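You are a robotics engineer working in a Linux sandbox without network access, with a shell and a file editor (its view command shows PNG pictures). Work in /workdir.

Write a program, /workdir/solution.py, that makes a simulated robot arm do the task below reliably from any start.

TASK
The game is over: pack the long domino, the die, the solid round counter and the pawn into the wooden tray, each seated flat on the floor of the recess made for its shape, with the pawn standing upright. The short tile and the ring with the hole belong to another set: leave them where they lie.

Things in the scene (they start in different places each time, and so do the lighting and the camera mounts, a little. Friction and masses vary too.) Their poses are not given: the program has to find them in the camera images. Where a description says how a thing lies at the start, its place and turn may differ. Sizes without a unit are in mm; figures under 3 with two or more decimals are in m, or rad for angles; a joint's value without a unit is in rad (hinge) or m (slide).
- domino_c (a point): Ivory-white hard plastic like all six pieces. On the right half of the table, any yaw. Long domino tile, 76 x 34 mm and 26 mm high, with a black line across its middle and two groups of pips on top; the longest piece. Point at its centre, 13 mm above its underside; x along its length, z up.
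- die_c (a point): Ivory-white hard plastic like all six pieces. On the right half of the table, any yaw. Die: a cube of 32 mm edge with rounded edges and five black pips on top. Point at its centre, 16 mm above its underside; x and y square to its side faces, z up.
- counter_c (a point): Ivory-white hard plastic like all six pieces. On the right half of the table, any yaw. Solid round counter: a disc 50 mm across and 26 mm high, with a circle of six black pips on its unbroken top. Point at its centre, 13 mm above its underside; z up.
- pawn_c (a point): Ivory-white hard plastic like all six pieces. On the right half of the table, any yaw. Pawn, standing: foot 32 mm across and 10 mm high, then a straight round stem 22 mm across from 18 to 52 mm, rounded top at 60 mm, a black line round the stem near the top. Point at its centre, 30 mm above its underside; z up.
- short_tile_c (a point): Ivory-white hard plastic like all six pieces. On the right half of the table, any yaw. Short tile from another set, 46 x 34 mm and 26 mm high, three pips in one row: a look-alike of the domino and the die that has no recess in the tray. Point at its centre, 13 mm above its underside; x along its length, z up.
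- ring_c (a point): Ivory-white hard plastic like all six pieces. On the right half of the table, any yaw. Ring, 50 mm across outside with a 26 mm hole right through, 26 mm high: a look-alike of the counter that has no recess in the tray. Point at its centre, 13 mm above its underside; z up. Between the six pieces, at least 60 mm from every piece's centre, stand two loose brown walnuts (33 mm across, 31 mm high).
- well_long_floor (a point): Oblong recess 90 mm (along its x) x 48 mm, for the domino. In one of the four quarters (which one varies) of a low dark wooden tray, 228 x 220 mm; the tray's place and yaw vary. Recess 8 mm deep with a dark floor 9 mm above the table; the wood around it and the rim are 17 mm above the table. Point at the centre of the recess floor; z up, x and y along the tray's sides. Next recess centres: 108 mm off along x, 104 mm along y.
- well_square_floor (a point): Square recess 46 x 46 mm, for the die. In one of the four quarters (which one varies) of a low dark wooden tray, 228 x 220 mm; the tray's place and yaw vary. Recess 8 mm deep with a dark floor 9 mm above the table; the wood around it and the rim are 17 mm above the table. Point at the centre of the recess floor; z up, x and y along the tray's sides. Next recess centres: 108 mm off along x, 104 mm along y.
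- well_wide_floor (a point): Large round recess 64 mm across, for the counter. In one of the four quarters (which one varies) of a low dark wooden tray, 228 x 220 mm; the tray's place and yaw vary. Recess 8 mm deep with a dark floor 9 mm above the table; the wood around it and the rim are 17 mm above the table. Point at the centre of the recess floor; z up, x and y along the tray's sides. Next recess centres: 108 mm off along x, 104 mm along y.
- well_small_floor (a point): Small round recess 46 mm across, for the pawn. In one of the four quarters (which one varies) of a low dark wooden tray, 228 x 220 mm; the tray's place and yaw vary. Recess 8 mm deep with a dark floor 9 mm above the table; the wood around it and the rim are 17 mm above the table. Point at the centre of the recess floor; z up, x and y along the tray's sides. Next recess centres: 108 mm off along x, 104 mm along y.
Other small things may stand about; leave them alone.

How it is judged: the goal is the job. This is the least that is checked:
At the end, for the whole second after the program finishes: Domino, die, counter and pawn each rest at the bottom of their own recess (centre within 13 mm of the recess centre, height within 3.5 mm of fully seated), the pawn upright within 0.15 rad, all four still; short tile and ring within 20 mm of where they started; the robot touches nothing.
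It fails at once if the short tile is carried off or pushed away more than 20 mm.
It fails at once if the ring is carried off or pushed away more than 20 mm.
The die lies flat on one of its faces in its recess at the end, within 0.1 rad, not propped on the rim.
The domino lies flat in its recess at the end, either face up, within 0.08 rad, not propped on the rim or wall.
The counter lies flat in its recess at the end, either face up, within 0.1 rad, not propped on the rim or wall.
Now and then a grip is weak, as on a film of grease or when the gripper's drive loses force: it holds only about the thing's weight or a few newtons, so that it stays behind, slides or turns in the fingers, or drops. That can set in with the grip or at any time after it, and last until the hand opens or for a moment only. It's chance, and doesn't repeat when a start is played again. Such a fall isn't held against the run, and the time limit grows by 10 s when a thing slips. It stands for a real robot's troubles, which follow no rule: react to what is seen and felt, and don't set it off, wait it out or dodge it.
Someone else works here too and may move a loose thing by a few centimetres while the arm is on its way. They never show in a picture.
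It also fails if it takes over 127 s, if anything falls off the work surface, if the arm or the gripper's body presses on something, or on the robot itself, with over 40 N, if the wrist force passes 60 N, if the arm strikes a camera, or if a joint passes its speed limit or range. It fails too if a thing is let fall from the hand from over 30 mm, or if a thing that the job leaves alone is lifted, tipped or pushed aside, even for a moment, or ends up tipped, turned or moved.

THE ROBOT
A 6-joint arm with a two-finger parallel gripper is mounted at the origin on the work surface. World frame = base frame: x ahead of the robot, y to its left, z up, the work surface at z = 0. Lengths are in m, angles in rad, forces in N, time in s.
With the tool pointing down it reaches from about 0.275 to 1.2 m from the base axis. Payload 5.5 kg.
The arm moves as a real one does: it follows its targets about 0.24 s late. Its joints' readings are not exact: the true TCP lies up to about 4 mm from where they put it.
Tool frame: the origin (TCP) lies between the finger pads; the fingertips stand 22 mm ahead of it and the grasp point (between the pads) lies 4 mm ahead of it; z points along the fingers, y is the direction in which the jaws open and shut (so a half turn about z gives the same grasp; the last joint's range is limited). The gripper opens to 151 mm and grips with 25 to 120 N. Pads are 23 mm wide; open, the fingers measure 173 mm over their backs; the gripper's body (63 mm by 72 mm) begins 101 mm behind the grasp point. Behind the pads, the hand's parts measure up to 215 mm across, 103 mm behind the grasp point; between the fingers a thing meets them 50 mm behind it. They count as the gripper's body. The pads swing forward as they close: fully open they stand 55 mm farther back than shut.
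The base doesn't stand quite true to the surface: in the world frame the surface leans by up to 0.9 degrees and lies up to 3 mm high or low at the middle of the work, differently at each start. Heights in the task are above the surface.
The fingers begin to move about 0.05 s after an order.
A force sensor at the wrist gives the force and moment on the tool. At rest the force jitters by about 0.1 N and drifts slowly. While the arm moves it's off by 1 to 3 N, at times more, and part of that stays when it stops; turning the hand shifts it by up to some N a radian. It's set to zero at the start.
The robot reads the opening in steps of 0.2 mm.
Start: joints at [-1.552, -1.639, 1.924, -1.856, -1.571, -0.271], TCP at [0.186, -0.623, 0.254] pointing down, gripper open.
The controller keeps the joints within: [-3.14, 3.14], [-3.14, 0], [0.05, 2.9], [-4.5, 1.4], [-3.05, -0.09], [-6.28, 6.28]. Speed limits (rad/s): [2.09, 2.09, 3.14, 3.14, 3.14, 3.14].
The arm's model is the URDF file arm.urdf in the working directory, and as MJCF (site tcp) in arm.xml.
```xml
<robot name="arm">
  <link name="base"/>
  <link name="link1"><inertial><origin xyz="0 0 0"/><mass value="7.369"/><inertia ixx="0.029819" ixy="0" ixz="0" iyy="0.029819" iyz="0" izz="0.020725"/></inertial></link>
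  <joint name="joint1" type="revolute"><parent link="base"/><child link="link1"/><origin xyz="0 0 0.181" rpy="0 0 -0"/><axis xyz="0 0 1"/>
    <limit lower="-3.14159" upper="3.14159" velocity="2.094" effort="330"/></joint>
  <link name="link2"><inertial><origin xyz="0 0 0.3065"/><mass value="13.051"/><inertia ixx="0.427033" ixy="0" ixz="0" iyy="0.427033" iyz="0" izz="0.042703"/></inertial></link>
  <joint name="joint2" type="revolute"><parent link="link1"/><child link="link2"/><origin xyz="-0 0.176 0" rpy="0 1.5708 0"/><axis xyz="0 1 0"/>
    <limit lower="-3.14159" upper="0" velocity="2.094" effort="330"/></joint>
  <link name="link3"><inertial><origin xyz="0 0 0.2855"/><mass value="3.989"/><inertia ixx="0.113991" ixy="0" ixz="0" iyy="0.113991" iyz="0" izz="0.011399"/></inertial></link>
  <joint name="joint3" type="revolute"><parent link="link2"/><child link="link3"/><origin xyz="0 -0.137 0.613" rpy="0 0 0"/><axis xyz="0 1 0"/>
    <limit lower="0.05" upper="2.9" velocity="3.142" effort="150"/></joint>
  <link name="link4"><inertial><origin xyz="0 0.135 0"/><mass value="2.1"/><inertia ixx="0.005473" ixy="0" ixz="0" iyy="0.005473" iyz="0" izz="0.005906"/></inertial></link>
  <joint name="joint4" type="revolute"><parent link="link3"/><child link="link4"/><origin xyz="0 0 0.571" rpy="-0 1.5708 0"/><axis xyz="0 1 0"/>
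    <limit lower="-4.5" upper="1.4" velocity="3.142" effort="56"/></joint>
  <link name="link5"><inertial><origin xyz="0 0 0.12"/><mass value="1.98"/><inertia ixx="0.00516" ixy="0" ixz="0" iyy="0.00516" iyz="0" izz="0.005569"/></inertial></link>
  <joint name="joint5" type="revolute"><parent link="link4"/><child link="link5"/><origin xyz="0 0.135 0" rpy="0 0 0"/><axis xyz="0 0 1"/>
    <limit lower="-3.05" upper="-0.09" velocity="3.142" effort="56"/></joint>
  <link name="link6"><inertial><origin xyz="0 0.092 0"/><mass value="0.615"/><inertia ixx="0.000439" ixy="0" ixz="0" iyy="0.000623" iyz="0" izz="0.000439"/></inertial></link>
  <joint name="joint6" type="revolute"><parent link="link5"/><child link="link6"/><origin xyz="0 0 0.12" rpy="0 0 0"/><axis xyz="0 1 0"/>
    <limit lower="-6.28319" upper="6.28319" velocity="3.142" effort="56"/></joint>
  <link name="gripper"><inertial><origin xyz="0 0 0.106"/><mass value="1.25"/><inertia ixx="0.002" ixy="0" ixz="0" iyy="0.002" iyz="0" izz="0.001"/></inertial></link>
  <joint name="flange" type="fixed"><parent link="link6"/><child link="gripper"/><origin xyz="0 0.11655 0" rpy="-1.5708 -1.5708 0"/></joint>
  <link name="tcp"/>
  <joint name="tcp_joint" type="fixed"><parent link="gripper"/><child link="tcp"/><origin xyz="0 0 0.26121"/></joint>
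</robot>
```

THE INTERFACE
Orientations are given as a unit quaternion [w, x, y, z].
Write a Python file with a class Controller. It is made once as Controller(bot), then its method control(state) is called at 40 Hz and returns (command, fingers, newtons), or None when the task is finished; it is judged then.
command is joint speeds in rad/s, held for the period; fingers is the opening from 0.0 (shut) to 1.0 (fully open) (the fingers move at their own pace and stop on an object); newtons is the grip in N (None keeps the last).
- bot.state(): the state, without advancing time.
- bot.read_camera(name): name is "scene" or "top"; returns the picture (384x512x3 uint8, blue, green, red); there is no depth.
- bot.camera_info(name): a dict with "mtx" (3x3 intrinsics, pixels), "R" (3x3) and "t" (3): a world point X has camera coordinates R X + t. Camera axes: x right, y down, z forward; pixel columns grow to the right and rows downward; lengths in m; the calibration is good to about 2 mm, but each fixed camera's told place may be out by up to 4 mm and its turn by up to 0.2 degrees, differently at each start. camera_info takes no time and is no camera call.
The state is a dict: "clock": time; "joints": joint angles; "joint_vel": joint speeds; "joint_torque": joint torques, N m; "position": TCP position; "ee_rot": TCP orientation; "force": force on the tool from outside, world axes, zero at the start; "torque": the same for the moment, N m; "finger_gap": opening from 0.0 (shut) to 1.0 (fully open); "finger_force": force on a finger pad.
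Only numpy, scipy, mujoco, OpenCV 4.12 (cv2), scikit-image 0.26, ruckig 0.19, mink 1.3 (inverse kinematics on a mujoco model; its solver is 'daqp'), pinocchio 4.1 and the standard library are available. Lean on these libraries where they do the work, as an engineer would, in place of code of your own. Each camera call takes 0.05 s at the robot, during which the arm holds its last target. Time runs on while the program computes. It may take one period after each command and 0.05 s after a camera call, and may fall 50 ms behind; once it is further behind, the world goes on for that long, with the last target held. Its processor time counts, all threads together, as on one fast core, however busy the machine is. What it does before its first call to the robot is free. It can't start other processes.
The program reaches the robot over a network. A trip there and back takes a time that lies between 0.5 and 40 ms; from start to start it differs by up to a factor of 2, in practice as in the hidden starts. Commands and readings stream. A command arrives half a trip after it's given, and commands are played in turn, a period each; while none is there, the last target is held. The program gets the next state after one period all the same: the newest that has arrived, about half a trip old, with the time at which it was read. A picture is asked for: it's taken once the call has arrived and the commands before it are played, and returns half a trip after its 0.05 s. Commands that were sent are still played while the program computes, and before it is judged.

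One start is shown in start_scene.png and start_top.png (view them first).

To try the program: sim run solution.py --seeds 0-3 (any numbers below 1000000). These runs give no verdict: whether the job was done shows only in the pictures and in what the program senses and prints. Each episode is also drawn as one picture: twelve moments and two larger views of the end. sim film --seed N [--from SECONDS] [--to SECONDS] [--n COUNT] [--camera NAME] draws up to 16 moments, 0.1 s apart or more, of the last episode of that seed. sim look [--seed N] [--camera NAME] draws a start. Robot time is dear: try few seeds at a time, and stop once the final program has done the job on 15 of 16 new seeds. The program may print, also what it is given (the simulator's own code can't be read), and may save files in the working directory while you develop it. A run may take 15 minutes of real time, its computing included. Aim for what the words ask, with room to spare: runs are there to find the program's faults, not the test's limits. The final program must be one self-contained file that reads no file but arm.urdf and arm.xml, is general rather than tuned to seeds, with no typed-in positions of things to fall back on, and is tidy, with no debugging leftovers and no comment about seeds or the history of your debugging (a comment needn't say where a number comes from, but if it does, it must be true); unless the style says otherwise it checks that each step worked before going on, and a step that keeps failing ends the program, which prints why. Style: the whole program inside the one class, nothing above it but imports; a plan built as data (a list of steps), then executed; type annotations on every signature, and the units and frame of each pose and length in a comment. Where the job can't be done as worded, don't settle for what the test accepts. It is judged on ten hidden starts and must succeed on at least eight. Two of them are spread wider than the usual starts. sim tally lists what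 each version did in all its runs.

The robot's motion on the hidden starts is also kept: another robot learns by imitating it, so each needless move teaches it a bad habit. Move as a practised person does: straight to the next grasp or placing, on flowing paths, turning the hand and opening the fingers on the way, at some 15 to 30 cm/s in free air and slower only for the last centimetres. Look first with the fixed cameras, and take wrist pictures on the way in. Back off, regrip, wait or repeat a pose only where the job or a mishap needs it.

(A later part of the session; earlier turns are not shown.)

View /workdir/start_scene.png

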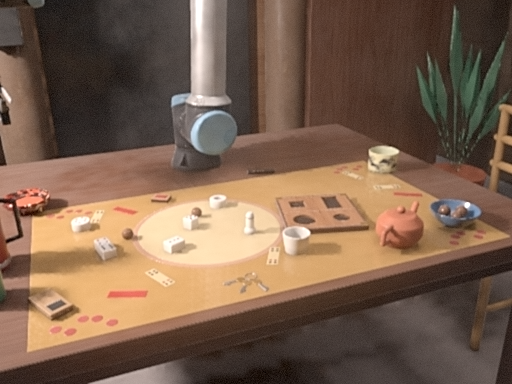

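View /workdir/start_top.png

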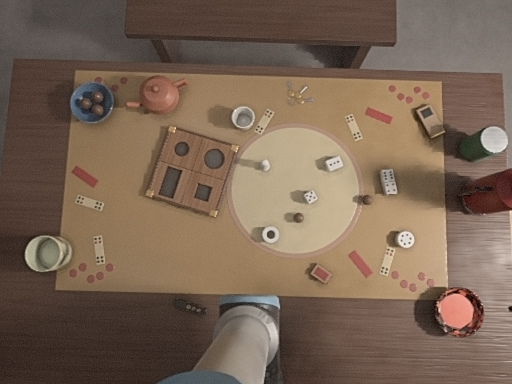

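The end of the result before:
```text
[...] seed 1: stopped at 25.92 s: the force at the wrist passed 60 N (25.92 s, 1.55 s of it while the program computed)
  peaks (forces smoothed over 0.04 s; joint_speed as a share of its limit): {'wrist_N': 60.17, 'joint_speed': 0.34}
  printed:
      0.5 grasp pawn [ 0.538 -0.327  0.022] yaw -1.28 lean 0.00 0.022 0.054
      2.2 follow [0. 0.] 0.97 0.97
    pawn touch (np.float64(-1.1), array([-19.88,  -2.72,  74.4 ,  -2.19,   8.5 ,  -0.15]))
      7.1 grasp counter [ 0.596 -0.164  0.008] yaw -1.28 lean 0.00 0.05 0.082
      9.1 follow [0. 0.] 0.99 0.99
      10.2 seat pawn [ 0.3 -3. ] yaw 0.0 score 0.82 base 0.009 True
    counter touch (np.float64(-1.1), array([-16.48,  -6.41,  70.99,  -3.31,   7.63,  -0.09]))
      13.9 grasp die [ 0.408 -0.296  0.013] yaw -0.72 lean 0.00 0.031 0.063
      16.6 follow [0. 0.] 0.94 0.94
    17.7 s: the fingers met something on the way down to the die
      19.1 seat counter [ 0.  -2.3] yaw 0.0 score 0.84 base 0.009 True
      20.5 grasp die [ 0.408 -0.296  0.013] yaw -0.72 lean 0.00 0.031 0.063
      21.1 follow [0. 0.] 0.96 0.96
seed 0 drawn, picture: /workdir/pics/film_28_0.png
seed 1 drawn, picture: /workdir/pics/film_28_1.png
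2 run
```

```bash
cd /workdir; cat > v7.py <<'E'
import pickle,sys,glob,numpy as np
f=sorted(glob.glob('data/r*.pkl'))[int(sys.argv[1])];E=pickle.load(open(f,'rb'))
a,b=map(float,sys.argv[2:4]);pz=0
for st,p,o,l,c in E['log']:
    if a<st['clock']<b: print('%.3f plan %.1f act %.1f v %.0f | %.1f %.1f | gap %.1f ff %.1f cpu %.0f'%(st['clock'],p[4]*1e3,st['position'][2]*1e3-22,(st['position'][2]-pz)*4e4,*((p[:2]-st['position'][:2])*1e3),st['finger_gap']*151,st['finger_force'],c*1e3),st['force'].round(1),st['torque'].round(2))
    pz=st['position'][2]
E
python v7.py -1 5.3 7.3
```

View /workdir/pics/film_28_1.png

```text
5.317 plan 108.8 act 109.1 v 1 | 5.5 25.0 | gap 20.1 ff 29.8 cpu 0 [ 0.5 -0.2 -2.5] [ 0.04 -0.01  0.01]
5.342 plan 108.8 act 109.1 v 1 | 5.5 25.0 | gap 20.1 ff 29.8 cpu 1 [-0.1  0.1 -0.2] [ 0.03 -0.    0.02]
5.367 plan 108.8 act 109.2 v 1 | 5.5 25.0 | gap 20.1 ff 29.8 cpu 1 [-0.7  0.  -0.3] [ 0.02  0.   -0.01]
5.392 plan 108.8 act 109.2 v 1 | 5.5 25.1 | gap 20.1 ff 29.8 cpu 0 [-0.8  1.1 -1.8] [ 0.03 -0.01  0.02]
5.417 plan 108.8 act 109.2 v 1 | 5.5 25.1 | gap 20.1 ff 29.8 cpu 0 [-0.8  1.  -2.4] [0.04 0.   0.02]
5.442 plan 108.8 act 109.2 v 1 | 5.5 25.1 | gap 20.1 ff 29.8 cpu 0 [-0.5  0.1 -0.1] [ 0.02 -0.01  0.01]
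5.467 plan 108.8 act 109.3 v 1 | 5.6 25.1 | gap 20.1 ff 29.8 cpu 0 [-1.1 -0.2 -0.5] [ 0.04 -0.01  0.  ]
5.492 plan 108.8 act 109.3 v 1 | 5.6 25.2 | gap 20.1 ff 29.8 cpu 0 [-0.7 -0.9  0.5] [ 0.01 -0.01 -0.01]
5.517 plan 108.8 act 109.3 v 1 | 5.6 25.2 | gap 20.1 ff 29.8 cpu 1 [-1.3 -1.3  1.2] [ 0.   -0.01  0.  ]
5.542 plan 108.8 act 109.3 v 1 | 5.6 25.2 | gap 20.1 ff 29.8 cpu 0 [-0.3  0.5  0.7] [ 0.03 -0.01  0.01]
5.567 plan 108.8 act 109.4 v 1 | 5.6 25.2 | gap 20.1 ff 29.8 cpu 0 [-0.9 -1.   0.4] [ 0.03 -0.01 -0.  ]
5.592 plan 108.8 act 109.4 v 1 | 5.6 25.2 | gap 20.1 ff 29.8 cpu 0 [-1.4  1.   0.4] [ 0.04 -0.    0.01]
5.617 plan 108.8 act 109.4 v 1 | 5.6 25.2 | gap 20.1 ff 29.8 cpu 0 [-0.8  0.8 -0.3] [ 0.03  0.01 -0.  ]
5.642 plan 108.8 act 109.4 v 1 | 5.6 25.2 | gap 20.1 ff 29.8 cpu 1 [-1.5 -0.1 -0.6] [ 0.03 -0.02  0.01]
5.667 plan 108.8 act 109.4 v 1 | 5.6 25.3 | gap 20.1 ff 29.8 cpu 1 [1.3 0.3 0.5] [ 0.05 -0.04  0.  ]
5.692 plan 108.8 act 109.5 v 1 | 5.6 25.3 | gap 20.1 ff 29.8 cpu 1 [0.5 0.4 1.2] [ 0.04  0.   -0.  ]
5.717 plan 108.8 act 109.5 v 1 | 5.6 25.3 | gap 20.1 ff 29.8 cpu 0 [ 0.5 -1.8  0.6] [ 0.04 -0.    0.01]
5.742 plan 108.8 act 109.5 v 1 | 5.7 25.3 | gap 20.1 ff 29.8 cpu 0 [ 0.5 -0.8  0.7] [ 0.03 -0.01  0.01]
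5.767 plan 108.8 act 109.5 v 1 | 5.7 25.3 | gap 20.1 ff 29.8 cpu 0 [ 0.9 -1.1 -0.1] [ 0.04  0.   -0.  ]
5.792 plan 108.8 act 109.5 v 1 | 5.7 25.3 | gap 20.1 ff 29.8 cpu 0 [ 0.4 -1.5  0.2] [ 0.04 -0.01 -0.01]
5.817 plan 108.8 act 109.5 v 1 | 5.7 25.3 | gap 20.1 ff 29.8 cpu 1 [ 0.  -1.1  0. ] [0.04 0.   0.01]
5.842 plan 108.8 act 109.6 v 1 | 5.7 25.3 | gap 20.1 ff 29.8 cpu 0 [ 0.7 -1.  -1.4] [ 0.04  0.   -0.01]
5.867 plan 108.8 act 109.6 v 1 | 5.7 25.2 | gap 20.1 ff 29.8 cpu 0 [ 0.3 -1.5 -0.4] [ 0.03 -0.01  0.01]
5.892 plan 108.8 act 109.6 v 1 | 5.6 25.1 | gap 20.1 ff 29.8 cpu 0 [-0.  -1.7  0.7] [ 0.04  0.01 -0.01]
5.917 plan 108.8 act 109.6 v 0 | 5.6 24.8 | gap 20.1 ff 29.8 cpu 0 [ 0.7 -0.7  0.3] [ 0.06 -0.01  0.  ]
5.942 plan 108.8 act 109.6 v 0 | 5.4 24.2 | gap 20.1 ff 29.8 cpu 0 [1.5 0.5 0.2] [ 0.09 -0.01  0.01]
5.967 plan 108.8 act 109.6 v 0 | 5.2 23.4 | gap 20.1 ff 29.8 cpu 0 [1.9 0.7 1.3] [ 0.14 -0.03  0.  ]
5.992 plan 108.8 act 109.6 v -0 | 4.9 22.3 | gap 20.1 ff 29.8 cpu 1 [1.7 1.7 0.1] [ 0.17 -0.05  0.02]
6.017 plan 108.8 act 109.6 v -1 | 4.5 21.0 | gap 20.1 ff 29.8 cpu 0 [0.1 1.4 0.2] [ 0.22 -0.06  0.  ]
6.042 plan 108.8 act 109.6 v -1 | 4.2 19.5 | gap 20.1 ff 29.8 cpu 0 [1.3 0.9 0.1] [ 0.27 -0.08 -0.01]
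6.067 plan 108.8 act 109.5 v -2 | 3.8 17.9 | gap 20.1 ff 29.8 cpu 0 [0.3 2.5 0.1] [ 0.29 -0.08  0.01]
6.092 plan 108.7 act 109.5 v -2 | 3.4 16.3 | gap 20.1 ff 29.8 cpu 1 [ 1.   2.2 -0.8] [ 0.31 -0.1   0.01]
6.117 plan 108.3 act 109.4 v -2 | 3.0 14.6 | gap 20.1 ff 29.8 cpu 0 [-0.1  1.8 -0.5] [ 0.29 -0.07 -0.01]
6.142 plan 107.7 act 109.3 v -4 | 2.6 12.8 | gap 20.1 ff 29.8 cpu 0 [-0.4  1.9  0.1] [ 0.32 -0.07 -0.01]
6.167 plan 106.6 act 109.1 v -8 | 2.2 11.0 | gap 20.1 ff 29.8 cpu 0 [-0.2  1.1  0.7] [ 0.32 -0.08 -0.01]
6.192 plan 105.0 act 108.7 v -16 | 1.7 9.3 | gap 20.1 ff 29.8 cpu 1 [0.1 0.7 0.6] [ 0.31 -0.06 -0.01]
6.217 plan 102.8 act 108.0 v -28 | 1.3 7.5 | gap 20.1 ff 29.8 cpu 0 [ 0.1 -0.1  1. ] [ 0.31 -0.07 -0.01]
6.242 plan 99.9 act 106.9 v -44 | 0.8 5.9 | gap 20.1 ff 29.8 cpu 1 [-0.6  1.3  1. ] [ 0.32 -0.05  0.01]
6.267 plan 96.3 act 105.3 v -64 | 0.4 4.5 | gap 20.1 ff 29.8 cpu 0 [-0.9  0.9  1.1] [ 0.28 -0.05  0.01]
6.292 plan 92.2 act 103.1 v -87 | 0.0 3.3 | gap 20.1 ff 29.8 cpu 1 [-0.7  0.4  2. ] [ 0.27 -0.07 -0.01]
6.317 plan 87.6 act 100.3 v -112 | -0.3 2.3 | gap 20.1 ff 29.8 cpu 0 [-0.9  0.3  2.2] [ 0.22 -0.04 -0.01]
6.342 plan 82.7 act 96.9 v -137 | -0.5 1.6 | gap 20.1 ff 29.8 cpu 0 [-0.5  0.5  1.6] [ 0.15 -0.05 -0.01]
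6.367 plan 77.5 act 92.8 v -162 | -0.5 1.2 | gap 20.1 ff 29.8 cpu 1 [-0.5  0.   0.5] [ 0.14 -0.   -0.01]
6.392 plan 72.2 act 88.4 v -176 | -0.7 0.9 | gap 20.1 ff 29.8 cpu 0 [-0.2  0.1  0.2] [ 0.08 -0.02 -0.  ]
6.417 plan 66.8 act 83.7 v -190 | -0.8 0.6 | gap 20.1 ff 29.8 cpu 0 [-1.7  0.7 -0.6] [0.07 0.01 0.02]
6.442 plan 61.6 act 78.7 v -201 | -0.8 0.5 | gap 20.1 ff 29.8 cpu 0 [-0.6  0.3 -0.9] [ 0.06 -0.01 -0.01]
6.467 plan 56.4 act 73.5 v -207 | -0.8 0.3 | gap 20.1 ff 29.8 cpu 0 [-1.1 -0.5 -0.4] [ 0.07 -0.02  0.01]
6.492 plan 51.6 act 68.3 v -209 | -0.8 0.2 | gap 20.1 ff 29.8 cpu 0 [-1.4  0.3 -1.9] [ 0.04 -0.02  0.01]
6.517 plan 47.2 act 63.1 v -207 | -0.8 0.1 | gap 20.1 ff 29.8 cpu 0 [-1.7 -1.  -1.9] [ 0.06 -0.01 -0.  ]
6.542 plan 43.2 act 58.1 v -201 | -0.7 0.1 | gap 20.1 ff 29.8 cpu 0 [-1.2 -0.9 -1.2] [ 0.05 -0.01 -0.  ]
6.567 plan 39.8 act 53.3 v -191 | -0.6 0.1 | gap 20.1 ff 29.8 cpu 0 [-1.3 -1.  -2. ] [ 0.05 -0.02  0.01]
6.592 plan 37.1 act 48.9 v -176 | -0.5 0.1 | gap 20.1 ff 29.8 cpu 2 [-0.6 -0.5 -2.8] [ 0.05 -0.   -0.  ]
6.617 plan 35.1 act 44.9 v -158 | -0.4 0.1 | gap 20.1 ff 29.8 cpu 0 [-0.4  0.6 -2.3] [ 0.06 -0.01  0.01]
6.642 plan 33.7 act 41.6 v -135 | -0.2 0.1 | gap 20.1 ff 29.8 cpu 0 [ 0.2 -0.1 -2.3] [ 0.05 -0.01  0.01]
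6.667 plan 32.9 act 38.9 v -108 | -0.2 0.1 | gap 20.1 ff 29.8 cpu 0 [ 1.1  0.1 -2.5] [ 0.07 -0.02  0.02]
6.692 plan 32.5 act 36.8 v -84 | -0.0 0.1 | gap 20.1 ff 30.1 cpu 1 [ 1.   0.5 -0.6] [ 0.    0.06 -0.  ]
6.717 plan 39.8 act 35.8 v -38 | -0.5 0.1 | gap 20.1 ff 36.8 cpu 0 [-10.5  -4.2  58.1] [-1.86  4.89 -0.02]
6.742 plan 39.8 act 35.8 v 1 | -1.5 -0.1 | gap 20.1 ff 36.6 cpu 1 [-12.8  -4.2  55.3] [-1.7   5.27 -0.03]
6.767 plan 35.8 act 35.9 v 2 | -2.1 -0.3 | gap 20.1 ff 36.3 cpu 0 [-12.9  -4.4  52.1] [-1.72  5.18 -0.04]
6.792 plan 35.8 act 36.0 v 5 | -2.3 -0.4 | gap 20.1 ff 35.0 cpu 1 [-9.8 -3.4 40.9] [-1.34  3.93 -0.01]
6.817 plan 35.8 act 36.2 v 7 | -2.2 -0.4 | gap 20.1 ff 32.8 cpu 0 [-3.6 -1.6 23.9] [-0.56  1.32 -0.  ]
6.842 plan 35.8 act 36.3 v 4 | -2.0 -0.4 | gap 20.1 ff 31.4 cpu 0 [ 1.7  0.2 12.7] [ 0.14 -0.86  0.  ]
6.867 plan 35.8 act 36.3 v 2 | -1.8 -0.4 | gap 20.1 ff 31.2 cpu 0 [ 1.8  0.6 10.6] [ 0.23 -0.93  0.01]
6.892 plan 35.8 act 36.4 v 1 | -1.7 -0.3 | gap 20.1 ff 31.1 cpu 1 [ 1.8  0.5 10.3] [ 0.3  -0.89 -0.01]
6.917 plan 35.8 act 36.2 v -5 | -1.3 -0.3 | gap 22.7 ff 0.0 cpu 0 [-1.   0.4  0.4] [0.06 0.04 0.01]
6.942 plan 35.8 act 35.9 v -12 | -0.8 -0.2 | gap 26.3 ff 0.0 cpu 0 [-0.6  0.2 -0.1] [ 0.02  0.08 -0.  ]
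6.967 plan 35.8 act 35.7 v -8 | -0.4 -0.1 | gap 30.4 ff 0.0 cpu 6 [-0.7 -0.1 -0.3] [0.01 0.09 0.01]
6.992 plan 35.9 act 35.6 v -4 | -0.2 -0.0 | gap 34.5 ff 0.0 cpu 1 [-0.4  0.1 -0.2] [ 0.03  0.05 -0.  ]
7.017 plan 36.3 act 35.6 v -1 | -0.1 -0.0 | gap 38.3 ff 0.0 cpu 0 [-0.5  0.1 -0.3] [0.03 0.05 0.  ]
7.042 plan 36.9 act 35.7 v 2 | -0.1 -0.0 | gap 39.7 ff 0.0 cpu 0 [-0.3  0.1 -0.4] [ 0.06 -0.01 -0.  ]
7.067 plan 38.0 act 35.8 v 6 | 0.0 0.0 | gap 40.0 ff 0.0 cpu 0 [-0.5  0.1 -0.7] [ 0.04 -0.    0.01]
7.092 plan 39.6 act 36.2 v 15 | 0.1 0.0 | gap 40.2 ff 0.0 cpu 0 [-0.6  0.5 -0.8] [0.05 0.01 0.01]
7.117 plan 41.9 act 36.9 v 27 | 0.1 0.0 | gap 40.2 ff 0.0 cpu 0 [-0.4  0.6 -0.9] [0.05 0.01 0.  ]
7.142 plan 44.7 act 37.9 v 43 | 0.2 0.1 | gap 40.2 ff 0.0 cpu 0 [-0.4  0.7 -0.6] [0.06 0.01 0.02]
7.167 plan 48.0 act 39.5 v 62 | 0.3 0.1 | gap 40.2 ff 0.0 cpu 0 [-0.   1.1 -0.6] [ 0.05  0.02 -0.  ]
7.192 plan 51.7 act 41.6 v 85 | 0.3 0.1 | gap 40.2 ff 0.0 cpu 0 [-0.2  0.6 -1.2] [0.04 0.03 0.  ]
7.217 plan 55.7 act 44.3 v 106 | 0.3 -0.0 | gap 40.2 ff 0.0 cpu 0 [-0.5  0.9 -1.8] [0.05 0.03 0.02]
7.242 plan 59.9 act 47.4 v 125 | 0.3 -0.3 | gap 40.2 ff 0.0 cpu 0 [ 0.2  0.7 -2.4] [0.05 0.01 0.  ]
7.267 plan 64.2 act 50.9 v 141 | 0.2 -0.7 | gap 40.2 ff 0.0 cpu 0 [-0.7  1.3 -1.1] [0.1  0.01 0.  ]
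7.292 plan 68.4 act 54.7 v 153 | 0.1 -1.5 | gap 40.2 ff 0.0 cpu 1 [-1.   0.2 -1.3] [ 0.12  0.03 -0.  ]
```

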